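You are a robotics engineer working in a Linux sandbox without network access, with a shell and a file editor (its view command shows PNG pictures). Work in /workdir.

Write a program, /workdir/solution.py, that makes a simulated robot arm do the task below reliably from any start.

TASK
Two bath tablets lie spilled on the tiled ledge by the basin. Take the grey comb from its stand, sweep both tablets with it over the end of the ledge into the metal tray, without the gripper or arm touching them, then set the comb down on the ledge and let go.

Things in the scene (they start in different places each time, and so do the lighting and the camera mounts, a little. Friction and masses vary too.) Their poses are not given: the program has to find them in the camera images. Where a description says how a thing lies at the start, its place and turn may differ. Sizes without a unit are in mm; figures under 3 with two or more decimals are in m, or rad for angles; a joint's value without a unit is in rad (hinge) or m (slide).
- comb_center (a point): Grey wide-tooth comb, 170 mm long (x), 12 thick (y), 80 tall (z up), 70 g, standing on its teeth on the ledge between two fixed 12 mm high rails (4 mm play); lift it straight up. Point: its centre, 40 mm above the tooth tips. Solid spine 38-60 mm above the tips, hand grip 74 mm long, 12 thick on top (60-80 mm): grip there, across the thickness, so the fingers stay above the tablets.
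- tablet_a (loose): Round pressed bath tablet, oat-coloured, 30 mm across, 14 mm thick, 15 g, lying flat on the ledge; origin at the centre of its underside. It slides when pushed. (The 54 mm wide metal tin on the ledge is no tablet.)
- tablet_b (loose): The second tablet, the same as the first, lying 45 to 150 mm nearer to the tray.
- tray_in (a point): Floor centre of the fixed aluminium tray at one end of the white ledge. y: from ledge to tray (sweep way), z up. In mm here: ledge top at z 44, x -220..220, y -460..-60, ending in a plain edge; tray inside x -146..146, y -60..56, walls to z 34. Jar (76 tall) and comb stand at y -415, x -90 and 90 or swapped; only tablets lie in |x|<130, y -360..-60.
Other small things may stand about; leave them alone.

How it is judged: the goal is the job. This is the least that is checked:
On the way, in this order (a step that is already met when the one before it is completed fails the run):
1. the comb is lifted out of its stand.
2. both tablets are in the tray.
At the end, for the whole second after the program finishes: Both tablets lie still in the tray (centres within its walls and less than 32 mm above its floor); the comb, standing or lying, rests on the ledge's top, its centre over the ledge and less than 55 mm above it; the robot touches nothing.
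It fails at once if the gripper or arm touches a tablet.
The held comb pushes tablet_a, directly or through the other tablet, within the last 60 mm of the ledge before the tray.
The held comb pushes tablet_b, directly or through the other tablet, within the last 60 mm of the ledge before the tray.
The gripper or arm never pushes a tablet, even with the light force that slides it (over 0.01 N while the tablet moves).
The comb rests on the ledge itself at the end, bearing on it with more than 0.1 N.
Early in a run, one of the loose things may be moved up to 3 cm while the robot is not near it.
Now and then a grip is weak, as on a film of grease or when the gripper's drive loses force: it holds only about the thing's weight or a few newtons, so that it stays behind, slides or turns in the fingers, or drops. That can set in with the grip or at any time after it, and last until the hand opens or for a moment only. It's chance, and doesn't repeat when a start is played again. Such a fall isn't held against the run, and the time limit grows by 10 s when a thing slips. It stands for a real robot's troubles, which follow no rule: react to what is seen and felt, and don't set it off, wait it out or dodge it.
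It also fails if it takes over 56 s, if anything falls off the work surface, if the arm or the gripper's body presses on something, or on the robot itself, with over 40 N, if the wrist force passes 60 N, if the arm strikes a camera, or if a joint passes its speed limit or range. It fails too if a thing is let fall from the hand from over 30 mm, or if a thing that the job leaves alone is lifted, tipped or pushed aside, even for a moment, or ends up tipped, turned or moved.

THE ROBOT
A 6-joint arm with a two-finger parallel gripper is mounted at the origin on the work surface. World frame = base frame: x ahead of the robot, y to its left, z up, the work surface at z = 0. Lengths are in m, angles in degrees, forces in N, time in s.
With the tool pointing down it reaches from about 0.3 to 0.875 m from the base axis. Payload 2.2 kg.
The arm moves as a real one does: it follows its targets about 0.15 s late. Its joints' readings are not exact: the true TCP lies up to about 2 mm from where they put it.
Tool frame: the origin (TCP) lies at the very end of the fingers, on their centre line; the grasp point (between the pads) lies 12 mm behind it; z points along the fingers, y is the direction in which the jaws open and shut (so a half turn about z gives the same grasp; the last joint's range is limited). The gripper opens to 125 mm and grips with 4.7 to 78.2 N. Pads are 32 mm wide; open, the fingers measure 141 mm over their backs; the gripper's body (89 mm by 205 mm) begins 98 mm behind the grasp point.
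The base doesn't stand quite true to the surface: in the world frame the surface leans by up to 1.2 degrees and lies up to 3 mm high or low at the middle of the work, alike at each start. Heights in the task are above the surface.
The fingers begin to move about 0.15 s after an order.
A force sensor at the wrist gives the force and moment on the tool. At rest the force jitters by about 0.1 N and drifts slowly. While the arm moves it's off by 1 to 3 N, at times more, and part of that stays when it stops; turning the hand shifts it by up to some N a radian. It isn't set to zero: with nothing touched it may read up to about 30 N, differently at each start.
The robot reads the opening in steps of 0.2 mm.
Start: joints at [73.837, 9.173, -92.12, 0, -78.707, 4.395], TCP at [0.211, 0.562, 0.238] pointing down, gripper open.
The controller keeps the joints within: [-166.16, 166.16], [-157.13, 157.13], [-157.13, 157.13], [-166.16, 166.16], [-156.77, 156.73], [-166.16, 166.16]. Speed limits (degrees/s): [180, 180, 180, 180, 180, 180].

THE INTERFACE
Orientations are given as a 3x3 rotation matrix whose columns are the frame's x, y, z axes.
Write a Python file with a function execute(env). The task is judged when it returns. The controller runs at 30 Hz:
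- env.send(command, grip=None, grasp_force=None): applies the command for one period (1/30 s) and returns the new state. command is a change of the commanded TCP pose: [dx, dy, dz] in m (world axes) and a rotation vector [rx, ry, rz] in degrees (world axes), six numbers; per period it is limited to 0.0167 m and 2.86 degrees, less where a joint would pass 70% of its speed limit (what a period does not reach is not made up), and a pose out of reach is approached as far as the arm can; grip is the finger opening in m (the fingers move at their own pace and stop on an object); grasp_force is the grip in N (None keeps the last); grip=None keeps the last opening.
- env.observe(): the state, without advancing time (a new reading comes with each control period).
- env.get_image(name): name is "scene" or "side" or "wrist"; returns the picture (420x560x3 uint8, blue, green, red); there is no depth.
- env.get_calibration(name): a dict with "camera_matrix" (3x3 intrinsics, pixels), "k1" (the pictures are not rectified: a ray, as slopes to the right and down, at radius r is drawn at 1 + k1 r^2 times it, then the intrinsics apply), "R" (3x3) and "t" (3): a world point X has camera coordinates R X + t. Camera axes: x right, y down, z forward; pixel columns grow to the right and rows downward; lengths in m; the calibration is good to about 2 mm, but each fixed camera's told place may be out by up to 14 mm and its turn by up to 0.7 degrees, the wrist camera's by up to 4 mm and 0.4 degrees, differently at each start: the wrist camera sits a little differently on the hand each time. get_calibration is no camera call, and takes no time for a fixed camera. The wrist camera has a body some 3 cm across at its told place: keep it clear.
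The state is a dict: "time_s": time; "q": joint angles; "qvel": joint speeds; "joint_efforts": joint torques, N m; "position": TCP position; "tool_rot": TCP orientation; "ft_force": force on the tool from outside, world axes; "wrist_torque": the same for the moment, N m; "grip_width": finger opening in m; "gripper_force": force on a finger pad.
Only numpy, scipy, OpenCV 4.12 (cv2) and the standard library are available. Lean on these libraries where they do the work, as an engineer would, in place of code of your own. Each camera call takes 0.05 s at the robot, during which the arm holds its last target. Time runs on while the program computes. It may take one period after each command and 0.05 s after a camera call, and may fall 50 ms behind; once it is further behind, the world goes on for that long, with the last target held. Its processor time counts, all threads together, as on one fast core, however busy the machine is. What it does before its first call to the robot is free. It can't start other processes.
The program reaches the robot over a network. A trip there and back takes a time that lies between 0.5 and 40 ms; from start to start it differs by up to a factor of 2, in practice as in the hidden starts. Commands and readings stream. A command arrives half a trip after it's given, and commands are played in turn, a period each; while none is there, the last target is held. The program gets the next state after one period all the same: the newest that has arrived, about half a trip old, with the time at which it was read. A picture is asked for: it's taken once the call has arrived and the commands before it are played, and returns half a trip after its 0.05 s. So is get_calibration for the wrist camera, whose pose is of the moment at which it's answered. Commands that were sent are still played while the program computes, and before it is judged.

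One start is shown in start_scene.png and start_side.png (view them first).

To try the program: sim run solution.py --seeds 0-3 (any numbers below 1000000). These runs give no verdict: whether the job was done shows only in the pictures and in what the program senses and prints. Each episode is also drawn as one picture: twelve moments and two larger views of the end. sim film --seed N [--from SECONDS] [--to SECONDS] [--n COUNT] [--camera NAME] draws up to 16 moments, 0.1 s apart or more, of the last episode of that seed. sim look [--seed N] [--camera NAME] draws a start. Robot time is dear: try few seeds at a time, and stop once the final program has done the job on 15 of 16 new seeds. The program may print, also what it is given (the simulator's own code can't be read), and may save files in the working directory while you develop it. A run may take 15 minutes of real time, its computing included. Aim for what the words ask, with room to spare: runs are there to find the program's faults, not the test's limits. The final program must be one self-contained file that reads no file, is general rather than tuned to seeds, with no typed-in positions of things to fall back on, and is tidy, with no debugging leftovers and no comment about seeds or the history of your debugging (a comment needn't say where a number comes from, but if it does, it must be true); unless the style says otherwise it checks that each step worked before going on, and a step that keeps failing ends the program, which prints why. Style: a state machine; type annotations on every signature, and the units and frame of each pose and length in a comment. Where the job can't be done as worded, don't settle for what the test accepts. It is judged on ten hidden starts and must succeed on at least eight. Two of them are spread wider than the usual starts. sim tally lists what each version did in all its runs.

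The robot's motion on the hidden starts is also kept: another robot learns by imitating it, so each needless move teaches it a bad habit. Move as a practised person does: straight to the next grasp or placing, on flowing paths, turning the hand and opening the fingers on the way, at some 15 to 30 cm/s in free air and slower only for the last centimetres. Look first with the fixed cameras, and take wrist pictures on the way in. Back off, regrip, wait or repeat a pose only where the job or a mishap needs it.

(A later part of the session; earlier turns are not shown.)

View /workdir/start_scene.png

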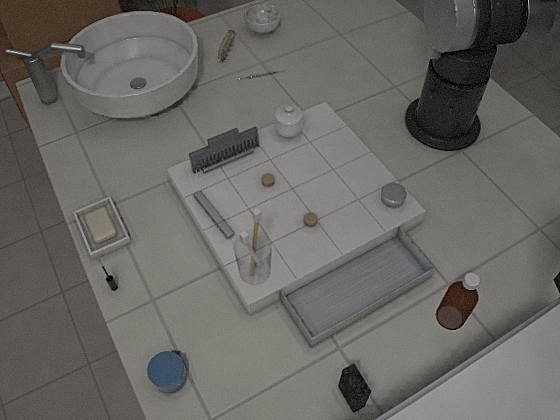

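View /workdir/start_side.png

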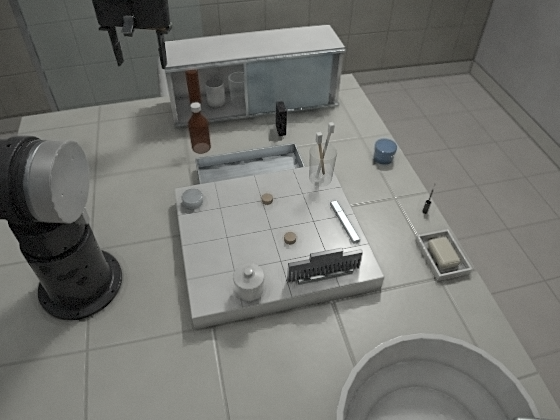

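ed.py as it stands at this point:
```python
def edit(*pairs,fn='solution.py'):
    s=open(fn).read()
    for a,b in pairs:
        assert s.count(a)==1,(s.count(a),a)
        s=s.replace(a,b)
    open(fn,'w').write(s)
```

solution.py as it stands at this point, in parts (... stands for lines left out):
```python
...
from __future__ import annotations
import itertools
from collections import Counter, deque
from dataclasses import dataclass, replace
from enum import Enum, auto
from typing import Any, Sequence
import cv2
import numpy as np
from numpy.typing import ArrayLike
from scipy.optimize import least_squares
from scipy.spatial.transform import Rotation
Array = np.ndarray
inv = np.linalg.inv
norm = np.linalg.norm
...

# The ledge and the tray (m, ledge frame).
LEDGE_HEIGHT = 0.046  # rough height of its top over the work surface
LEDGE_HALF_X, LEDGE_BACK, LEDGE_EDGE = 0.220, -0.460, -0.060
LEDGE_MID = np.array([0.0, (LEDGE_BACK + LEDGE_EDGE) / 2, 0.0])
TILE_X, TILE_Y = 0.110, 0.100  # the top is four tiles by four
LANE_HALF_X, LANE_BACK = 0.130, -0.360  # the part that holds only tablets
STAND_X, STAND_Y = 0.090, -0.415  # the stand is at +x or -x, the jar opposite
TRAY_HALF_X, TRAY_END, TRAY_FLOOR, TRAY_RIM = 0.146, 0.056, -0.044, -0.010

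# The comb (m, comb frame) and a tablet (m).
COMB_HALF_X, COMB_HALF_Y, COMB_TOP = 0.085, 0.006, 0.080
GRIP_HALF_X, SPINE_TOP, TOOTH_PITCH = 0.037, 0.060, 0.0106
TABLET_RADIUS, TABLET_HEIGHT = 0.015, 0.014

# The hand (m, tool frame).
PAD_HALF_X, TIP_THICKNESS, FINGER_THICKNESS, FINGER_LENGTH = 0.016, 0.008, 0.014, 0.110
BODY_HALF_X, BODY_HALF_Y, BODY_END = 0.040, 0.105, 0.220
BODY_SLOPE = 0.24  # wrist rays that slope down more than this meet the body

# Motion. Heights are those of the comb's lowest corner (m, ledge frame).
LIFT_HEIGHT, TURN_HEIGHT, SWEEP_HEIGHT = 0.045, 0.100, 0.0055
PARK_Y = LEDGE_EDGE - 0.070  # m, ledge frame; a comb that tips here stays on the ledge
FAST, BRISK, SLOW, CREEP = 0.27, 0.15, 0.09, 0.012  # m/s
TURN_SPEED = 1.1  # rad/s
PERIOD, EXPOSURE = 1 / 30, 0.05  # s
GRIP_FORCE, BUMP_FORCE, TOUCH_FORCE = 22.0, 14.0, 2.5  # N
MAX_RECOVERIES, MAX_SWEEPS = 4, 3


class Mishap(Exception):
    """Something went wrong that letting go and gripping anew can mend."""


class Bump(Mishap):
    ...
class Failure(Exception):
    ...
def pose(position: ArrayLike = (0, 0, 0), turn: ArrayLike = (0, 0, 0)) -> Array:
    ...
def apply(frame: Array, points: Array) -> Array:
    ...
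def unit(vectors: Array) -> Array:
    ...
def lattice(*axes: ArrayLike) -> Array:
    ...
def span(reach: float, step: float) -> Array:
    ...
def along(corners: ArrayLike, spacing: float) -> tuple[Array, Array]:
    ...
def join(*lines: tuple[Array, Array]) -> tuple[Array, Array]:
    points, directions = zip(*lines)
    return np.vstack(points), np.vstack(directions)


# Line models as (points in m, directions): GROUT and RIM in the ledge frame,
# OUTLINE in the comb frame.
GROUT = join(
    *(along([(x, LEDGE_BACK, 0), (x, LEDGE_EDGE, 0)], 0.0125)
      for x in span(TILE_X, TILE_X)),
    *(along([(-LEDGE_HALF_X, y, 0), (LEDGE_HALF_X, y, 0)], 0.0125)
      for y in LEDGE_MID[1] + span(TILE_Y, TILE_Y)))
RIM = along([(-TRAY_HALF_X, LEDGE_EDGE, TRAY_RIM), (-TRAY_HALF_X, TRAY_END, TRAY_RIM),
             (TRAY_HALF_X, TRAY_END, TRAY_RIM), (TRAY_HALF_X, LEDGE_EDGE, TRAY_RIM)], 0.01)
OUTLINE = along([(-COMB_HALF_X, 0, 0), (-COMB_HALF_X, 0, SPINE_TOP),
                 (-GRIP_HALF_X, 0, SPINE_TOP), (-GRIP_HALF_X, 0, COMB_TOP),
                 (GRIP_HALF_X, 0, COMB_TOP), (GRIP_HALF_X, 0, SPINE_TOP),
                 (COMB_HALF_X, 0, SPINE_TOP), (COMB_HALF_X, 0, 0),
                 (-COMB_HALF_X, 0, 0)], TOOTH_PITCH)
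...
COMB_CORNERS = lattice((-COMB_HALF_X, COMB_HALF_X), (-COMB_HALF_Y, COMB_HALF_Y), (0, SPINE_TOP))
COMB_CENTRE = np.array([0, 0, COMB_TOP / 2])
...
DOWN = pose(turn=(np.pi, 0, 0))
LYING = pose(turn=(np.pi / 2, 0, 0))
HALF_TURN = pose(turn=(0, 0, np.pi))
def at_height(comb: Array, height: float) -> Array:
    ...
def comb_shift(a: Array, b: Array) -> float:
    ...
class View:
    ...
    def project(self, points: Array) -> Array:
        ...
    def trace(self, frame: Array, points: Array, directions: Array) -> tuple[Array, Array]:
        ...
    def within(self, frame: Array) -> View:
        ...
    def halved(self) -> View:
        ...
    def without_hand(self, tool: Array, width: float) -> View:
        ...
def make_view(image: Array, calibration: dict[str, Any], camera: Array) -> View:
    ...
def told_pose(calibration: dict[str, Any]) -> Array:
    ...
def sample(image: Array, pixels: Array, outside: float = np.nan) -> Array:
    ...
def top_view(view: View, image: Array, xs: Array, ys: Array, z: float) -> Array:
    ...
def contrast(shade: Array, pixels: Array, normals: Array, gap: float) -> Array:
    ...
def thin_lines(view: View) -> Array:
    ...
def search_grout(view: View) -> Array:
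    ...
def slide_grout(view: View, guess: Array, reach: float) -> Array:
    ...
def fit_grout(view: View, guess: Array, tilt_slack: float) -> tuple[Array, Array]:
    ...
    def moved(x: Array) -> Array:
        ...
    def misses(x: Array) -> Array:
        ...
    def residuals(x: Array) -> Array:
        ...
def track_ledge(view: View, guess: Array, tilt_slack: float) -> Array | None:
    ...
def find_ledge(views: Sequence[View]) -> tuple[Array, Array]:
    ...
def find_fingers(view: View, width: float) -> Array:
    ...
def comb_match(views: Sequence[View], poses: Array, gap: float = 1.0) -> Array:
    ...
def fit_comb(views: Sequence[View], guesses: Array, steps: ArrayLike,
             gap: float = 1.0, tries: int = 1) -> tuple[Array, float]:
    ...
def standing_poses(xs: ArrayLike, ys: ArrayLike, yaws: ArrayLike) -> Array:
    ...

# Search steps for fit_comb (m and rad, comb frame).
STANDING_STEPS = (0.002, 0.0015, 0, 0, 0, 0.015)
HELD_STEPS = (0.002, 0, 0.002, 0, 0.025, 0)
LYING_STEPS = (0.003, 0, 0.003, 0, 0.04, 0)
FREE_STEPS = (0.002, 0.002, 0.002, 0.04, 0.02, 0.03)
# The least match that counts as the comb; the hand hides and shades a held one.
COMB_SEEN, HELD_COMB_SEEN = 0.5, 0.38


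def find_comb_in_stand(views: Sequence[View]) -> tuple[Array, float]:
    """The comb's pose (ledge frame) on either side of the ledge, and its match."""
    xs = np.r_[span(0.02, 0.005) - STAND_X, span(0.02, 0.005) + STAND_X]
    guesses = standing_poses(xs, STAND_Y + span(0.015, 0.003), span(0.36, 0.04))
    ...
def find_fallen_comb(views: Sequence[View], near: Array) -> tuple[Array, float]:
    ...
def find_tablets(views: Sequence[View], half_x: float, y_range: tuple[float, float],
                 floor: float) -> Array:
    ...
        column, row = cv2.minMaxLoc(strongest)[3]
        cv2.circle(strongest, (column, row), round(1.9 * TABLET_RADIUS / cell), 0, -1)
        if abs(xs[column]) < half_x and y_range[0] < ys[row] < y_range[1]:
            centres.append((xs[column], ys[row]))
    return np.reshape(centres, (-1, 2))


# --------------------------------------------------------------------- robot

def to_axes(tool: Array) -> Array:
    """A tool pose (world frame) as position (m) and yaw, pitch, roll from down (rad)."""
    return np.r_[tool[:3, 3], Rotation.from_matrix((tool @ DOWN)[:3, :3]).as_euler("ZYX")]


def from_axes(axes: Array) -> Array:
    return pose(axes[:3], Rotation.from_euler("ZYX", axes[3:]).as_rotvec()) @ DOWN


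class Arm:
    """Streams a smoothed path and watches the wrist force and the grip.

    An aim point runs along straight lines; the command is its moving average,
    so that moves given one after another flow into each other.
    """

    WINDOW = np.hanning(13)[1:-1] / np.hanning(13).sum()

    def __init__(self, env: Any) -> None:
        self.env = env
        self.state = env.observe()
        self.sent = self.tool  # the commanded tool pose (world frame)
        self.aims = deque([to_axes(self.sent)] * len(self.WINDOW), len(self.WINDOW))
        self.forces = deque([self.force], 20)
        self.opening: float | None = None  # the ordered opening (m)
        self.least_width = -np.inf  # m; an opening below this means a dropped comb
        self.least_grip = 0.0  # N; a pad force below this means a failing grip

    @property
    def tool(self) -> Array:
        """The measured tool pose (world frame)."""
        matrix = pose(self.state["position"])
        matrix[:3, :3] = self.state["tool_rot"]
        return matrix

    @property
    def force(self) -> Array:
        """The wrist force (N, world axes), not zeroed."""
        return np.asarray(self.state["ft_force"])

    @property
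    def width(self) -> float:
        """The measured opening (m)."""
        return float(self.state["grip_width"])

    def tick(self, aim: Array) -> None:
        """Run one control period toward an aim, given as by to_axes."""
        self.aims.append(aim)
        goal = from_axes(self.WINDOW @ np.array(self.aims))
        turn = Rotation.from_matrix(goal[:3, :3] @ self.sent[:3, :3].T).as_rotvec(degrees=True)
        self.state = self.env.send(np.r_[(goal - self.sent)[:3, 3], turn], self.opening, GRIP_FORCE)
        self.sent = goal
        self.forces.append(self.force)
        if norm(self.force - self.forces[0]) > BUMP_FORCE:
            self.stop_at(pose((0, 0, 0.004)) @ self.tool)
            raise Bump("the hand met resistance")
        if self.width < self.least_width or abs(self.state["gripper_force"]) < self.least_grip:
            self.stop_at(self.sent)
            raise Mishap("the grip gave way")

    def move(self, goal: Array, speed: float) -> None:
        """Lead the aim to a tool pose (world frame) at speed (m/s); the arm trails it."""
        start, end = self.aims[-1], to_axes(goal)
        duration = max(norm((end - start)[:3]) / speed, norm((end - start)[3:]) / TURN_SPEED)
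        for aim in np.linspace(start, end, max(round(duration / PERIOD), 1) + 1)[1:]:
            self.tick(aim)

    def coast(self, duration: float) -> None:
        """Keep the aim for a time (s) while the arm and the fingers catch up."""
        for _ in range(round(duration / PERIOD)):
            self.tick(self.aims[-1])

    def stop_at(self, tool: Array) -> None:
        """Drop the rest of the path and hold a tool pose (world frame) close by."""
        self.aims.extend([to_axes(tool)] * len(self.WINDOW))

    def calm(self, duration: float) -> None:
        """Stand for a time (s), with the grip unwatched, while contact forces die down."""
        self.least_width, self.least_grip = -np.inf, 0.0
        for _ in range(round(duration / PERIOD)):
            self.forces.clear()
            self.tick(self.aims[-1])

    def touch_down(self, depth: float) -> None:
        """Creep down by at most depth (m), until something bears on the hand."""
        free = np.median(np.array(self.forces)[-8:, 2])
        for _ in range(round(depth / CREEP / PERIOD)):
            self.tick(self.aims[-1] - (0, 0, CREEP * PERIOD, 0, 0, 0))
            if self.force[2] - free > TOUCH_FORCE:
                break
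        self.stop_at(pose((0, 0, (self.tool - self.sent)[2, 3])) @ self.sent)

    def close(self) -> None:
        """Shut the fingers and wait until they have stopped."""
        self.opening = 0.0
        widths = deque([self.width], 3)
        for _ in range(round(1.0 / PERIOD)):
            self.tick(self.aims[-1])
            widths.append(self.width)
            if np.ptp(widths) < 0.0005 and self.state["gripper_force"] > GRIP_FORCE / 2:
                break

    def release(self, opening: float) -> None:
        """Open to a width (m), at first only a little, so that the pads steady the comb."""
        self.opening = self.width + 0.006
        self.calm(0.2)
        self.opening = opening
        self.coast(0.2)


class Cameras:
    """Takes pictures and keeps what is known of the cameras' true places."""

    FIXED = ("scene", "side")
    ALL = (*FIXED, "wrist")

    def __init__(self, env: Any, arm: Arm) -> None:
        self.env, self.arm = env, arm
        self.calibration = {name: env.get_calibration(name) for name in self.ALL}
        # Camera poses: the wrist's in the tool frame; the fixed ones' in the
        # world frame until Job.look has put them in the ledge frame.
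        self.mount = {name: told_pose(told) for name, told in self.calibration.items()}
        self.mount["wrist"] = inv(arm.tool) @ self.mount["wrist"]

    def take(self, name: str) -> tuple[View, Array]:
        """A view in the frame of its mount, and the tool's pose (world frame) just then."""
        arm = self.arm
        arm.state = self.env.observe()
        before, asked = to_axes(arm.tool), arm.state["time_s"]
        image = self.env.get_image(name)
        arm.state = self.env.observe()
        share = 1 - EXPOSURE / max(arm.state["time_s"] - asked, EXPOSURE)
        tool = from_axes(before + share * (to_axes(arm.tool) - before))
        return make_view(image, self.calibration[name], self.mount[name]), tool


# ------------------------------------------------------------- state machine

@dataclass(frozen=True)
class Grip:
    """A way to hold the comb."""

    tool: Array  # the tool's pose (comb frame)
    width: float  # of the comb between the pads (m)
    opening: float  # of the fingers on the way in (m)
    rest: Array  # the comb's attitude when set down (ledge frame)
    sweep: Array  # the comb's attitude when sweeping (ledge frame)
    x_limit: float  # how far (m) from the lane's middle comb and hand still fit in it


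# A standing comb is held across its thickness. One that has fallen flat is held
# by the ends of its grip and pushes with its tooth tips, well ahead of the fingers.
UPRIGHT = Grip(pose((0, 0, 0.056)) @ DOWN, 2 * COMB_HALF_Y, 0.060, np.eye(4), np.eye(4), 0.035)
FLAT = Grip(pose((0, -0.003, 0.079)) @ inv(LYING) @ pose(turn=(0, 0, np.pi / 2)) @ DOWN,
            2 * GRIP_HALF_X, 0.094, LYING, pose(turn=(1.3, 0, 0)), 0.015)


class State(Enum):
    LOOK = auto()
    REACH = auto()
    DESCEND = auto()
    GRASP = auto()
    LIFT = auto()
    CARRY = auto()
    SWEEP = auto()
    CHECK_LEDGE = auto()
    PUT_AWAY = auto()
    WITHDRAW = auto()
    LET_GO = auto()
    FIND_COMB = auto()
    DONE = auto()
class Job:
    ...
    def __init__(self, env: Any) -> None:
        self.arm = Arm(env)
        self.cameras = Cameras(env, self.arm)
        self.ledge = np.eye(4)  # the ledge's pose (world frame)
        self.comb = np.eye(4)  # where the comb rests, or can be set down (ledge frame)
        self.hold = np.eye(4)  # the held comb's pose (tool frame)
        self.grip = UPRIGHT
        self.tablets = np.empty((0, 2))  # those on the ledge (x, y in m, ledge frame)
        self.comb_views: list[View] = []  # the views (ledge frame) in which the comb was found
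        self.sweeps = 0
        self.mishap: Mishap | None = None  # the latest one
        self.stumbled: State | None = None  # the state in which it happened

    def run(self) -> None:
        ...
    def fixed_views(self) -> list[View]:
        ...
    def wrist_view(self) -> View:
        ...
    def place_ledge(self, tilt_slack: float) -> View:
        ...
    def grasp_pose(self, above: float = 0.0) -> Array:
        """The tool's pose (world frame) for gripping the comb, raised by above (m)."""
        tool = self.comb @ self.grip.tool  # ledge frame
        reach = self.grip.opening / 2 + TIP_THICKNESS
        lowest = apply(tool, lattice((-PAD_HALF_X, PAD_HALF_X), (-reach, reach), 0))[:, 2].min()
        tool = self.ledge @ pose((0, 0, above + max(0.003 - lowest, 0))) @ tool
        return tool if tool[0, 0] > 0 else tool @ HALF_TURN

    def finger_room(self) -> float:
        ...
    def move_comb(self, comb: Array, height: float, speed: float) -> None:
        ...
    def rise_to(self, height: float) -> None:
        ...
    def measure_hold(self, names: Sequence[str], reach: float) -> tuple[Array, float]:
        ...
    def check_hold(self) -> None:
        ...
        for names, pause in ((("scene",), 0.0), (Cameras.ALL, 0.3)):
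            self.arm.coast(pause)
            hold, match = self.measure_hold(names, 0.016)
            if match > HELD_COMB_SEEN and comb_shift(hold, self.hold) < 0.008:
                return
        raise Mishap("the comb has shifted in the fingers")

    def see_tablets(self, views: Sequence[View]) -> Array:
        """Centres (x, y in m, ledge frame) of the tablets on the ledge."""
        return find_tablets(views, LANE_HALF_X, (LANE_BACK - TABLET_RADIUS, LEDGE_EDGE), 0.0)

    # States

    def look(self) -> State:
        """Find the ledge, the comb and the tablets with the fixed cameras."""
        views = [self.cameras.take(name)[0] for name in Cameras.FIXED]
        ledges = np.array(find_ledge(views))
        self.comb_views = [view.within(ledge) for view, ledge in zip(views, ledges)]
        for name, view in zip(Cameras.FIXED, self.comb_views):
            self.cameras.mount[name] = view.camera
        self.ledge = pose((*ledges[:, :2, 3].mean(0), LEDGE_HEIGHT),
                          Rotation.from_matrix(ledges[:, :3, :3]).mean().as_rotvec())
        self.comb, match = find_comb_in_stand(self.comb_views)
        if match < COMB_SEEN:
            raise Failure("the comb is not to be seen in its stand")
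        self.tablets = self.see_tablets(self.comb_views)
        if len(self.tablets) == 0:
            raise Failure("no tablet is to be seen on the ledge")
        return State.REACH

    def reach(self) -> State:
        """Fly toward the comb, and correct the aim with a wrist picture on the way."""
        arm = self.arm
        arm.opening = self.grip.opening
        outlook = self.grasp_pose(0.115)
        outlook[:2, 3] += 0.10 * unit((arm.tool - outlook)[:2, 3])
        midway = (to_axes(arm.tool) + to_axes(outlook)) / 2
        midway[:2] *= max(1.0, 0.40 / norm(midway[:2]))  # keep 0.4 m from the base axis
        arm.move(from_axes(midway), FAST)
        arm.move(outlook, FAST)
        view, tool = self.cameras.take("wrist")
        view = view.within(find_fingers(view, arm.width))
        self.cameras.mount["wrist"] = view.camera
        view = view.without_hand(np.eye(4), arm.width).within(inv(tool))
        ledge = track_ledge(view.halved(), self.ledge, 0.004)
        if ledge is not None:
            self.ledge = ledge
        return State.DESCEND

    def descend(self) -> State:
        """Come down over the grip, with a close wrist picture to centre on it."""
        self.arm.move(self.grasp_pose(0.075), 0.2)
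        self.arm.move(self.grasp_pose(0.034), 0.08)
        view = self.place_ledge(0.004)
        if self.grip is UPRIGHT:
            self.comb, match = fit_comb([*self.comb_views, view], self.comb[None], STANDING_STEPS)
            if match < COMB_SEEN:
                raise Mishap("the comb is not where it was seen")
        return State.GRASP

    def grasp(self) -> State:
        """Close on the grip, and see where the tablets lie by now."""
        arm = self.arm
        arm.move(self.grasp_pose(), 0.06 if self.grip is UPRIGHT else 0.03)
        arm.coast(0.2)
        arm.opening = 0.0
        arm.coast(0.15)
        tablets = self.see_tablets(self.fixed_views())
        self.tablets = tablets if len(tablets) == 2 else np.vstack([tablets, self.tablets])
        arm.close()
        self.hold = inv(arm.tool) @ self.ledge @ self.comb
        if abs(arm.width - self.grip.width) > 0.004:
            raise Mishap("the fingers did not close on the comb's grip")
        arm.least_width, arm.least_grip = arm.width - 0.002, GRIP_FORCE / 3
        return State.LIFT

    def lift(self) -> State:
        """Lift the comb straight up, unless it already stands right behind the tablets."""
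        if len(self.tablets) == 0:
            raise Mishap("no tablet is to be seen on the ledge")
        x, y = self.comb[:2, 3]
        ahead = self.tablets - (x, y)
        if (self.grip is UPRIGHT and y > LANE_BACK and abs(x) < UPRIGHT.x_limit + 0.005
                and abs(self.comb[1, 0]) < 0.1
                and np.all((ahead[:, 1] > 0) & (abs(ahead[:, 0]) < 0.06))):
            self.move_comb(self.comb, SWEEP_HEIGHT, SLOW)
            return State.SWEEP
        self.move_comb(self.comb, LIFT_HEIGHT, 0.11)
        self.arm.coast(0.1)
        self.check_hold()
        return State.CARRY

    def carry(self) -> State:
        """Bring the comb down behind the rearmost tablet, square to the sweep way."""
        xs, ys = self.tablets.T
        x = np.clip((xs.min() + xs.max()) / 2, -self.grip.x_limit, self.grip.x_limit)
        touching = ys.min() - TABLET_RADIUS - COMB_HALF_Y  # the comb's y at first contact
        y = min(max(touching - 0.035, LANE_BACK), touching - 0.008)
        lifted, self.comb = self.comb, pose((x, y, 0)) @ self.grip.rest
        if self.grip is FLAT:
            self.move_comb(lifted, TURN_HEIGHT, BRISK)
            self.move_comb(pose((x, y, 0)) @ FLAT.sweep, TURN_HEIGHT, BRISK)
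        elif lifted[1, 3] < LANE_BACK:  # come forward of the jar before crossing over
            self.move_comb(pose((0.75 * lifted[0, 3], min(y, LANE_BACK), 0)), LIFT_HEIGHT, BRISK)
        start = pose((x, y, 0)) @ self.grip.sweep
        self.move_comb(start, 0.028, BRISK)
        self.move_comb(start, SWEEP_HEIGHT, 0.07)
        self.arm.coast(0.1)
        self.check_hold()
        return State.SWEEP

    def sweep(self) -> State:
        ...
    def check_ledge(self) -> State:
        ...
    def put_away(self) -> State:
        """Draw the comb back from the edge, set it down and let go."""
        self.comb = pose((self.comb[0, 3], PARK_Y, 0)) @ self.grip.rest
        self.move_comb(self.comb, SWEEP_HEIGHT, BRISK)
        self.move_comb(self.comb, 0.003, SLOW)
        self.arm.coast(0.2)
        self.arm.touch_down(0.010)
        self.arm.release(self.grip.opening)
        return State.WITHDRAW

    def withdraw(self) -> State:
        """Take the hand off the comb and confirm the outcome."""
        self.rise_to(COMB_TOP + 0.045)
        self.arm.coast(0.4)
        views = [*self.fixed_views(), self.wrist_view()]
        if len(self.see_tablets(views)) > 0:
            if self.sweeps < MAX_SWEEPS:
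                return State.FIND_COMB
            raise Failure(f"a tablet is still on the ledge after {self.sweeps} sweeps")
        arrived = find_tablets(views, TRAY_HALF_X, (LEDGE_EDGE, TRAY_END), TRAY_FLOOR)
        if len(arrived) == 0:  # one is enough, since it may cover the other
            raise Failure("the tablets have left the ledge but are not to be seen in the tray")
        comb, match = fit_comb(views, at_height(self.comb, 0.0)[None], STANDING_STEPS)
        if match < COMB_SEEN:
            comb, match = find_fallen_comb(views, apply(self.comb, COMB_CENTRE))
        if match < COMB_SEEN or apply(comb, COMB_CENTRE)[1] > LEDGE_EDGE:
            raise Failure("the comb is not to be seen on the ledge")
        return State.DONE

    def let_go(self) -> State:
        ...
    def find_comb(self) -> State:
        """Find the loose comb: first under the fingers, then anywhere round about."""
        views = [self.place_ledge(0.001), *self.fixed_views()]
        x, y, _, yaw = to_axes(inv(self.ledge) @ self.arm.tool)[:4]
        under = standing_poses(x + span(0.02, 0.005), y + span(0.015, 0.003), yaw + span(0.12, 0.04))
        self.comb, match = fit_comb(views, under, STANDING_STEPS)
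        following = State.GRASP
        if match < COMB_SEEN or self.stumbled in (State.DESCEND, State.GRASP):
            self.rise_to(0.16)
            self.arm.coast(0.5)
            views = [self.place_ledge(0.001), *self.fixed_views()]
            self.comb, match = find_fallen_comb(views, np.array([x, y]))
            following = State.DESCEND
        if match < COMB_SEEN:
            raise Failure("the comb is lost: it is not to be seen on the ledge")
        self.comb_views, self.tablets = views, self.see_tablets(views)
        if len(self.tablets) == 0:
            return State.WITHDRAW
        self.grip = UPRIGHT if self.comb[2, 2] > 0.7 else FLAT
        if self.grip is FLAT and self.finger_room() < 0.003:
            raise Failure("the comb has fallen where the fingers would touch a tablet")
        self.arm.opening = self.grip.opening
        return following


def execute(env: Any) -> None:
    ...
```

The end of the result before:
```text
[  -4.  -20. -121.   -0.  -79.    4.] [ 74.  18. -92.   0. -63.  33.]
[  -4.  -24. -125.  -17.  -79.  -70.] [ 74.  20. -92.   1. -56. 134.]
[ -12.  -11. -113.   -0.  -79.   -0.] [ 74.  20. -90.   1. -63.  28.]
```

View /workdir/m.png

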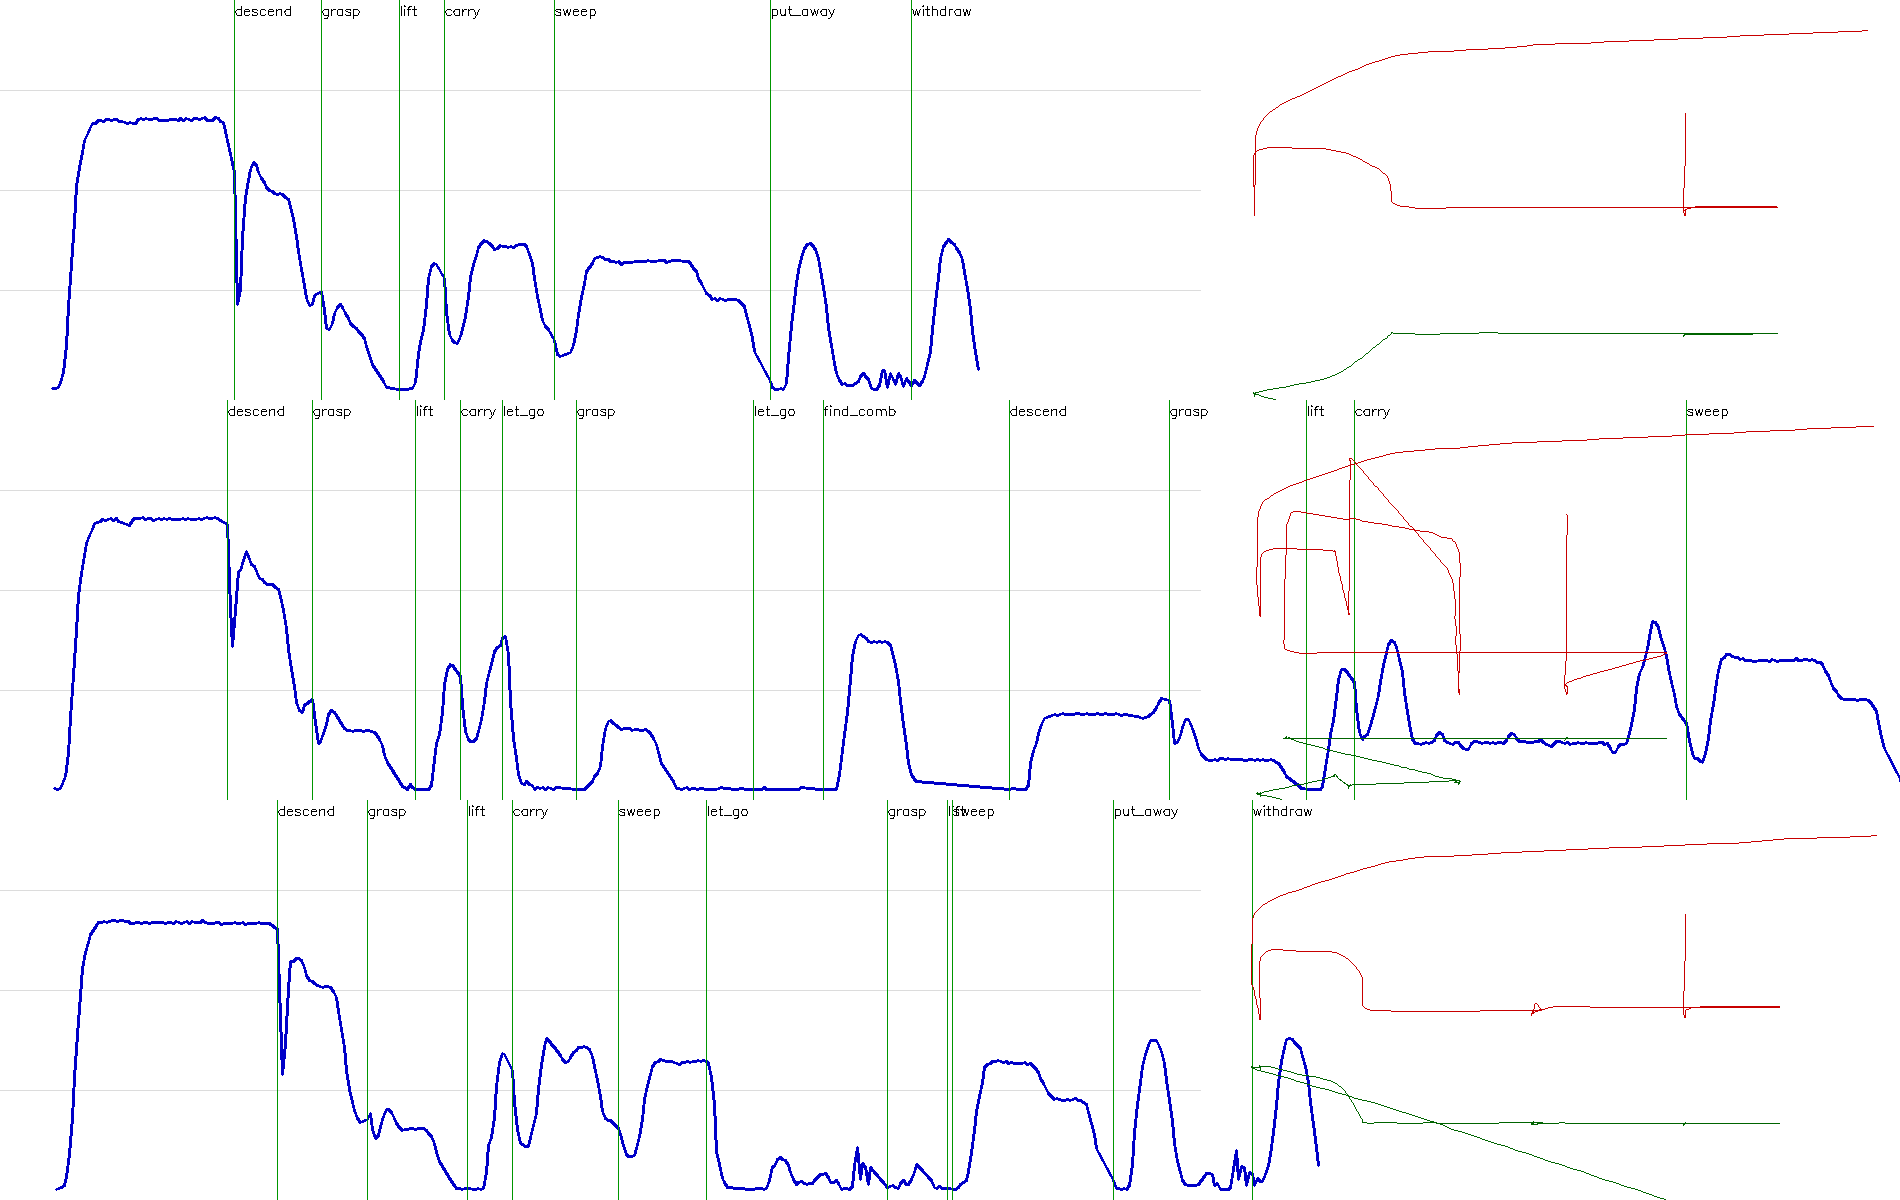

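```bash
cd /workdir; python3 - <<'E'
from ed import edit
s=open('solution.py').read()
cut=lambda a,b:s[s.index(a):s.index(b,s.index(a))]
edit(
(cut("        outlook = self.grasp_pose(0.115)","        view = view.within(find_fingers"),'''        hover = self.grasp_pose(HOVER)
        glide = np.r_[unit((arm.tool - hover)[:2, 3]), 0.35]  # back up the way in (world axes)
        midway = (to_axes(arm.tool) + to_axes(pose(0.14 * glide) @ hover)) / 2
        midway[:2] *= max(1.0, 0.40 / norm(midway[:2]))  # keep 0.4 m from the base axis
        arm.move(from_axes(midway), FAST)
        arm.move(pose(0.14 * glide) @ hover, FAST)
        arm.move(pose(0.07 * glide) @ hover, BRISK)
        view, tool = self.cameras.take("wrist")
        arm.move(pose(0.06 * glide) @ hover, BRISK)  # under way again before computing
'''),
("self.arm.move(self.grasp_pose(0.075), 0.2)","self.arm.move(self.grasp_pose(HOVER), BRISK)"),
("        view = self.place_ledge(0.004)\n","""        if self.grip is FLAT:  # the fingers go close to the ledge: measure its height at rest
            self.arm.coast(0.5)
        view = self.place_ledge(0.004)
"""),
("0.27, 0.15, 0.09, 0.012","0.28, 0.17, 0.09, 0.012"),
("PARK_Y = ","HOVER = 0.075  # m over the grasp, where the hand's last, vertical descent begins\nPARK_Y = "),
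("max(0.003 - lowest, 0)","max(0.004 - lowest, 0)"),
("MAX_RECOVERIES, MAX_SWEEPS = 4, 3","MAX_RECOVERIES, MAX_SWEEPS = 4, 4"),
("if match < COMB_SEEN or self.stumbled","if match < COMB_CERTAIN or self.stumbled"),
("COMB_SEEN, HELD_COMB_SEEN = 0.5, 0.38","COMB_CERTAIN, COMB_SEEN, HELD_COMB_SEEN = 0.6, 0.5, 0.38"),
("""            if np.ptp(widths) < 0.0005 and self.state["gripper_force"] > GRIP_FORCE / 2:
                break
""","""            if len(widths) == widths.maxlen and np.ptp(widths) < 0.0005:
                break
"""),
('''    def close(self) -> None:
        """Shut the fingers and wait until they have stopped."""
        self.opening = 0.0
''','''    def await_fingers(self) -> None:
        """Wait until the moving fingers have stopped."""
'''),("arm.close()","arm.await_fingers()"),
("TRAY_HALF_X, TRAY_END,","JAR_ROOM = 0.050  # radius kept clear about the jar's place\nTRAY_HALF_X, TRAY_END,") if 0 else ("the jar opposite\n","the jar opposite\nJAR_ROOM = 0.050  # the radius kept clear about the jar's place\n"),
(cut("        xs, ys = self.tablets.T","        lifted, self.comb"),"        x, y = self.sweep_start()\n"),
("    # States\n",'''    def sweep_start(self) -> tuple[float, float]:
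        """Where (x, y in m, ledge frame) the teeth come down: behind the tablets, off the jar."""
        xs, ys = self.tablets.T
        contact = ys.min() - TABLET_RADIUS - COMB_HALF_Y
        y = max(contact - 0.035, LANE_BACK - COMB_HALF_Y + self.grip.trail)
        y = min(y, contact - 0.008)
        rear_x = xs[ys.argmin()]
        x = np.clip((xs.min() + xs.max()) / 2, rear_x - SWEEP_HALF_X, rear_x + SWEEP_HALF_X)
        x = np.clip(x, -self.grip.x_limit, self.grip.x_limit)
        before_jar = max(y - self.grip.trail - STAND_Y, 0.0)
        if before_jar < JAR_ROOM:
            least = COMB_HALF_X - STAND_X + np.sqrt(JAR_ROOM ** 2 - before_jar ** 2)
            x = self.stand_side * max(self.stand_side * x, least)
        return float(x), float(y)

    def await_tablets(self, scene: View) -> None:
        """Return once the tablets in a scene view (ledge frame) of the tray have stopped."""
        for _ in range(30):
            before, self.in_tray = self.in_tray, tablets_in_tray([scene])
            moved = norm(self.in_tray[:, None] - before, axis=2).min(1, initial=np.inf)
            if np.all(moved < 0.003):
                return
            self.arm.coast(0.5)
            scene, _ = self.cameras.take("scene")
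        raise Failure("a tablet keeps rolling in the tray")

    # States
'''),
(cut("    def see_tablets","    def sweep_start") if 0 else cut("    def see_tablets","    # States"),""),
("# --------------------------------------------------------------------- robot",'''def tablets_on_ledge(views: Sequence[View]) -> Array:
    """Centres (x, y in m, ledge frame) of the tablets on the ledge."""
    return find_tablets(views, LANE_HALF_X, (LANE_BACK - TABLET_RADIUS, LEDGE_EDGE), 0.0)


def tablets_in_tray(views: Sequence[View]) -> Array:
    """Centres (x, y in m, ledge frame) of the tablets in the tray."""
    return find_tablets(views, TRAY_HALF_X, (LEDGE_EDGE, TRAY_END), TRAY_FLOOR)


# --------------------------------------------------------------------- robot'''),
("""        arrived = find_tablets(views, TRAY_HALF_X, (LEDGE_EDGE, TRAY_END), TRAY_FLOOR)
        if len(arrived) == 0:""","""        if len(tablets_in_tray(views)) == 0:"""),
("""        return State.DONE

    def let_go""","""        self.await_tablets(views[0])
        return State.DONE

    def let_go"""),
("""        self.arm.release(self.grip.opening)
        return State.WITHDRAW""","""        self.arm.release(self.grip.opening)
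        self.in_tray = tablets_in_tray([self.cameras.take("scene")[0]])
        return State.WITHDRAW"""),
("        self.comb_views: list","""        self.in_tray = np.empty((0, 2))  # those last seen in the tray (likewise)
        self.stand_side = 0.0  # the sign of the stand's x (ledge frame)
        self.comb_views: list"""),
("""in its stand")
""","""in its stand")
        self.stand_side = float(np.sign(self.comb[0, 3]))
"""),
("    x_limit: float ","    trail: float  # how far (m) the sweeping comb's spine reaches back from its origin\n    x_limit: float "),
(cut("UPRIGHT = Grip(","class State"),'''UPRIGHT = Grip(tool=pose((0, 0, 0.056)) @ DOWN, width=2 * COMB_HALF_Y, opening=0.060,
               rest=np.eye(4), sweep=np.eye(4), trail=COMB_HALF_Y, x_limit=0.035)
FLAT = Grip(tool=pose((0, -0.003, 0.079)) @ inv(LYING) @ pose(turn=(0, 0, np.pi / 2)) @ DOWN,
            width=2 * GRIP_HALF_X, opening=0.094,
            rest=LYING, sweep=pose(turn=(1.3, 0, 0)), trail=SPINE_TOP, x_limit=0.015)


'''),
("TABLET_RADIUS, TABLET_HEIGHT =","SWEEP_HALF_X = 0.060  # a tablet this near the comb's middle does not slide off its end\nTABLET_RADIUS, TABLET_HEIGHT ="),
("abs(ahead[:, 0]) < 0.06","abs(ahead[:, 0]) < SWEEP_HALF_X"),
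)
s=open('solution.py').read().replace('self.see_tablets','tablets_on_ledge');open('solution.py','w').write(s)
E
python3 - <<'E'
import pickle,cv2,numpy as np
d=pickle.load(open('data/s_00.pkl','rb'))
cv2.imwrite('m.png',cv2.resize(np.hstack([d[n][0] for n in('side','wrist')]),None,fx=1.75,fy=1.75))
E
cat solution.py tail.py > dev.py; sim run dev.py --seeds 20-23 | grep -v -E 'ledge change| (reach|descend|lift|carry|sweep|check_ledge|withdraw) '
```

View /workdir/m.png

```text
seed 20: ran (14.42 s, 0.57 s of it while the program computed)
  peaks (forces smoothed over 0.04 s; joint_speed as a share of its limit): {'wrist_N': 4.51, 'joint_speed': 0.24}
  printed:
     0.00 look       comb [ -90.6 -420.1    0.     0.     0.     7.3] tab [ -38. -291.   10. -181.] w 125.1 dF [0 0 0]
     4.67 grasp      comb [ -90.6 -419.7    0.     0.     0.     6.9] tab [ -38. -291.   10. -183.] w 12.0 dF [1.6 1.  1.2]
          hold ('scene',) [ 1.   0.  -1.5  0.  -0.   0. ] 0.87 shift 1.8
          hold ('scene',) [0.  0.  1.  0.  0.7 0. ] 0.86 shift 2.2
          in tray [-38. -26.  10. -24.]
    10.48 put_away   comb [ -14. -130.    0.    0.    0.    0.] tab [] w 35.1 dF [1.4 2.  8.9]
          in tray [-40. -24.   6. -24.]
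          fit [ -13.  -130.8    0.     0.     0.    -0.2] 0.78
          in tray [-38. -26.  10. -24.]
    Done: the tablets are in the tray and the comb is on the ledge.
    r/009.pkl
seed 21: ran (13.97 s, 0.57 s of it while the program computed)
  peaks (forces smoothed over 0.04 s; joint_speed as a share of its limit): {'wrist_N': 4.38, 'joint_speed': 0.23}
  printed:
     0.00 look       comb [ -88.3 -410.2    0.     0.     0.    -5.4] tab [  12. -189.  -26. -259.] w 125.1 dF [0 0 0]
     3.96 grasp      comb [ -88.8 -410.2    0.     0.     0.    -5.2] tab [  12. -189.  -26. -259.] w 12.0 dF [1.2 1.6 3.9]
          hold ('scene',) [ 2.1  0.  -5.  -0.  -2.5  0. ] 0.74 shift 9.0
          hold ('scene', 'side', 'wrist') [-0.5  0.  -0.5 -0.   0.7  0. ] 0.61 shift 1.6
          hold ('scene',) [-1.5 -0.  -2.  -0.   2.5 -0. ] 0.67 shift 5.9
          in tray [ 10. -24. -28. -24.]
    10.10 put_away   comb [  -7. -130.    0.    0.    0.    0.] tab [] w 37.0 dF [0.7 2.3 5.1]
          in tray [-28. -24.  10. -24.]
          fit [  -6.  -130.4    0.     0.     0.     0. ] 0.68
          in tray [-28. -24.  10. -24.]
    Done: the tablets are in the tray and the comb is on the ledge.
    r/008.pkl
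seed 22: ran (16.29 s, 0.65 s of it while the program computed)
  peaks (forces smoothed over 0.04 s; joint_speed as a share of its limit): {'wrist_N': 8.17, 'joint_speed': 0.23}
  printed:
     0.01 look       comb [ -90.3 -410.5    0.     0.     0.     4.9] tab [ -32. -291.  -26. -207.] w 125.1 dF [0 0 0]
     4.62 grasp      comb [ -90.8 -410.6    0.     0.     0.     4.7] tab [ -32. -291.  -26. -207.] w 12.0 dF [1.4 0.8 1.6]
          hold ('scene',) [-0.   0.  -1.5 -0.   1.1  0. ] 0.77 shift 3.3
          hold ('scene',) [-0.   0.  -0.5 -0.   1.4 -0. ] 0.70 shift 3.0
    10.36 put_away   comb [ -29. -130.    0.    0.    0.    0.] tab [] w 12.0 dF [ 1.6  1.8 14.8]
    PUT_AWAY: the hand met resistance
          hold ('scene', 'side', 'wrist') [ 1.5 -0.  -2.5 -0.  -1.4 -0. ] 0.60 shift 4.9
    11.53 let_go     comb [ -29. -130.    0.    0.    0.    0.] tab [] w 22.5 dF [3.2 1.8 7.1]
          fit [ -26.6 -132.3    0.     0.     0.     0.8] 0.65
    13.23 find_comb  comb [ -26.6 -132.3    0.     0.     0.     0.8] tab [] w 57.1 dF [0 0 0]
          in tray [-40. -22.  -4. -20.]
          fit [ -26.1 -131.9    0.     0.     0.     0.3] 0.72
          in tray [ -4. -22. -40. -24.]
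          in tray [ -4. -22. -40. -24.]
    Done: the tablets are in the tray and the comb is on the ledge.
    r/010.pkl
seed 23: ran (31.82 s, 0.51 s of it while the program computed)
  peaks (forces smoothed over 0.04 s; joint_speed as a share of its limit): {'wrist_N': 7.14, 'joint_speed': 0.19}
  printed:
     0.00 look       comb [  92.  -415.1    0.     0.     0.    -3.9] tab [  14. -277.   12. -183.] w 125.1 dF [0 0 0]
     4.46 grasp      comb [  92.  -415.5    0.     0.     0.    -3.7] tab [  14. -277.   12. -185.] w 12.0 dF [1.4 0.9 1.7]
          hold ('scene',) [-0.   0.  -0.   0.   0.4  0. ] 0.86 shift 0.7
          hold ('scene',) [-0.   0.   0.5 -0.  -0.   0. ] 0.73 shift 0.5
          in tray [-10. -24.  18. -20.]
    10.21 put_away   comb [  13. -130.    0.    0.    0.    0.] tab [] w 35.1 dF [1.7 2.4 7.5]
          fit [  16.2 -130.1    0.     0.     0.     0. ] 0.73
    12.86 find_comb  comb [  16.2 -130.1    0.     0.     0.     0. ] tab [-18. -61.] w 60.1 dF [0 0 0]
    13.02 grasp      comb [  16.2 -130.1    0.     0.     0.     0. ] tab [-18. -61. -18. -61.] w 12.0 dF [0.9 1.2 1.8]
          in tray [-10. -24.  18. -20.]
    16.05 put_away   comb [  16.2 -130.     0.     0.     0.     0. ] tab [] w 37.0 dF [1.6 1.9 7.8]
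          fit [  17.4 -130.3    0.     0.     0.     0.1] 0.75
    18.73 find_comb  comb [  17.4 -130.3    0.     0.     0.     0.1] tab [-18. -63.] w 60.1 dF [0 0 0]
    18.90 grasp      comb [  17.4 -130.3    0.     0.     0.     0.1] tab [-18. -61. -18. -63.] w 12.0 dF [1.  0.9 2.1]
          in tray [ 16. -22. -12. -24.]
    21.93 put_away   comb [  17.4 -130.     0.     0.     0.     0. ] tab [] w 35.1 dF [1.4 2.4 8.1]
          fit [  18.9 -130.2    0.     0.     0.     0. ] 0.75
    24.62 find_comb  comb [  18.9 -130.2    0.     0.     0.     0. ] tab [-18. -61.] w 60.1 dF [0 0 0]
    24.77 grasp      comb [  18.9 -130.2    0.     0.     0.     0. ] tab [-18. -63. -18. -61.] w 12.0 dF [0.9 0.9 2.7]
          in tray [-10. -24.  18. -20.]
    27.85 put_away   comb [  18.9 -130.     0.     0.     0.     0. ] tab [] w 35.1 dF [1.8 2.3 8.1]
    Stopped: a tablet is still on the ledge after 4 sweeps.
    r/011.pkl
seed 20 drawn, picture: /workdir/pics/film_37_20.png
seed 21 drawn, picture: /workdir/pics/film_37_21.png
seed 22 drawn, picture: /workdir/pics/film_37_22.png
seed 23 drawn, picture: /workdir/pics/film_37_23.png
4 run
```

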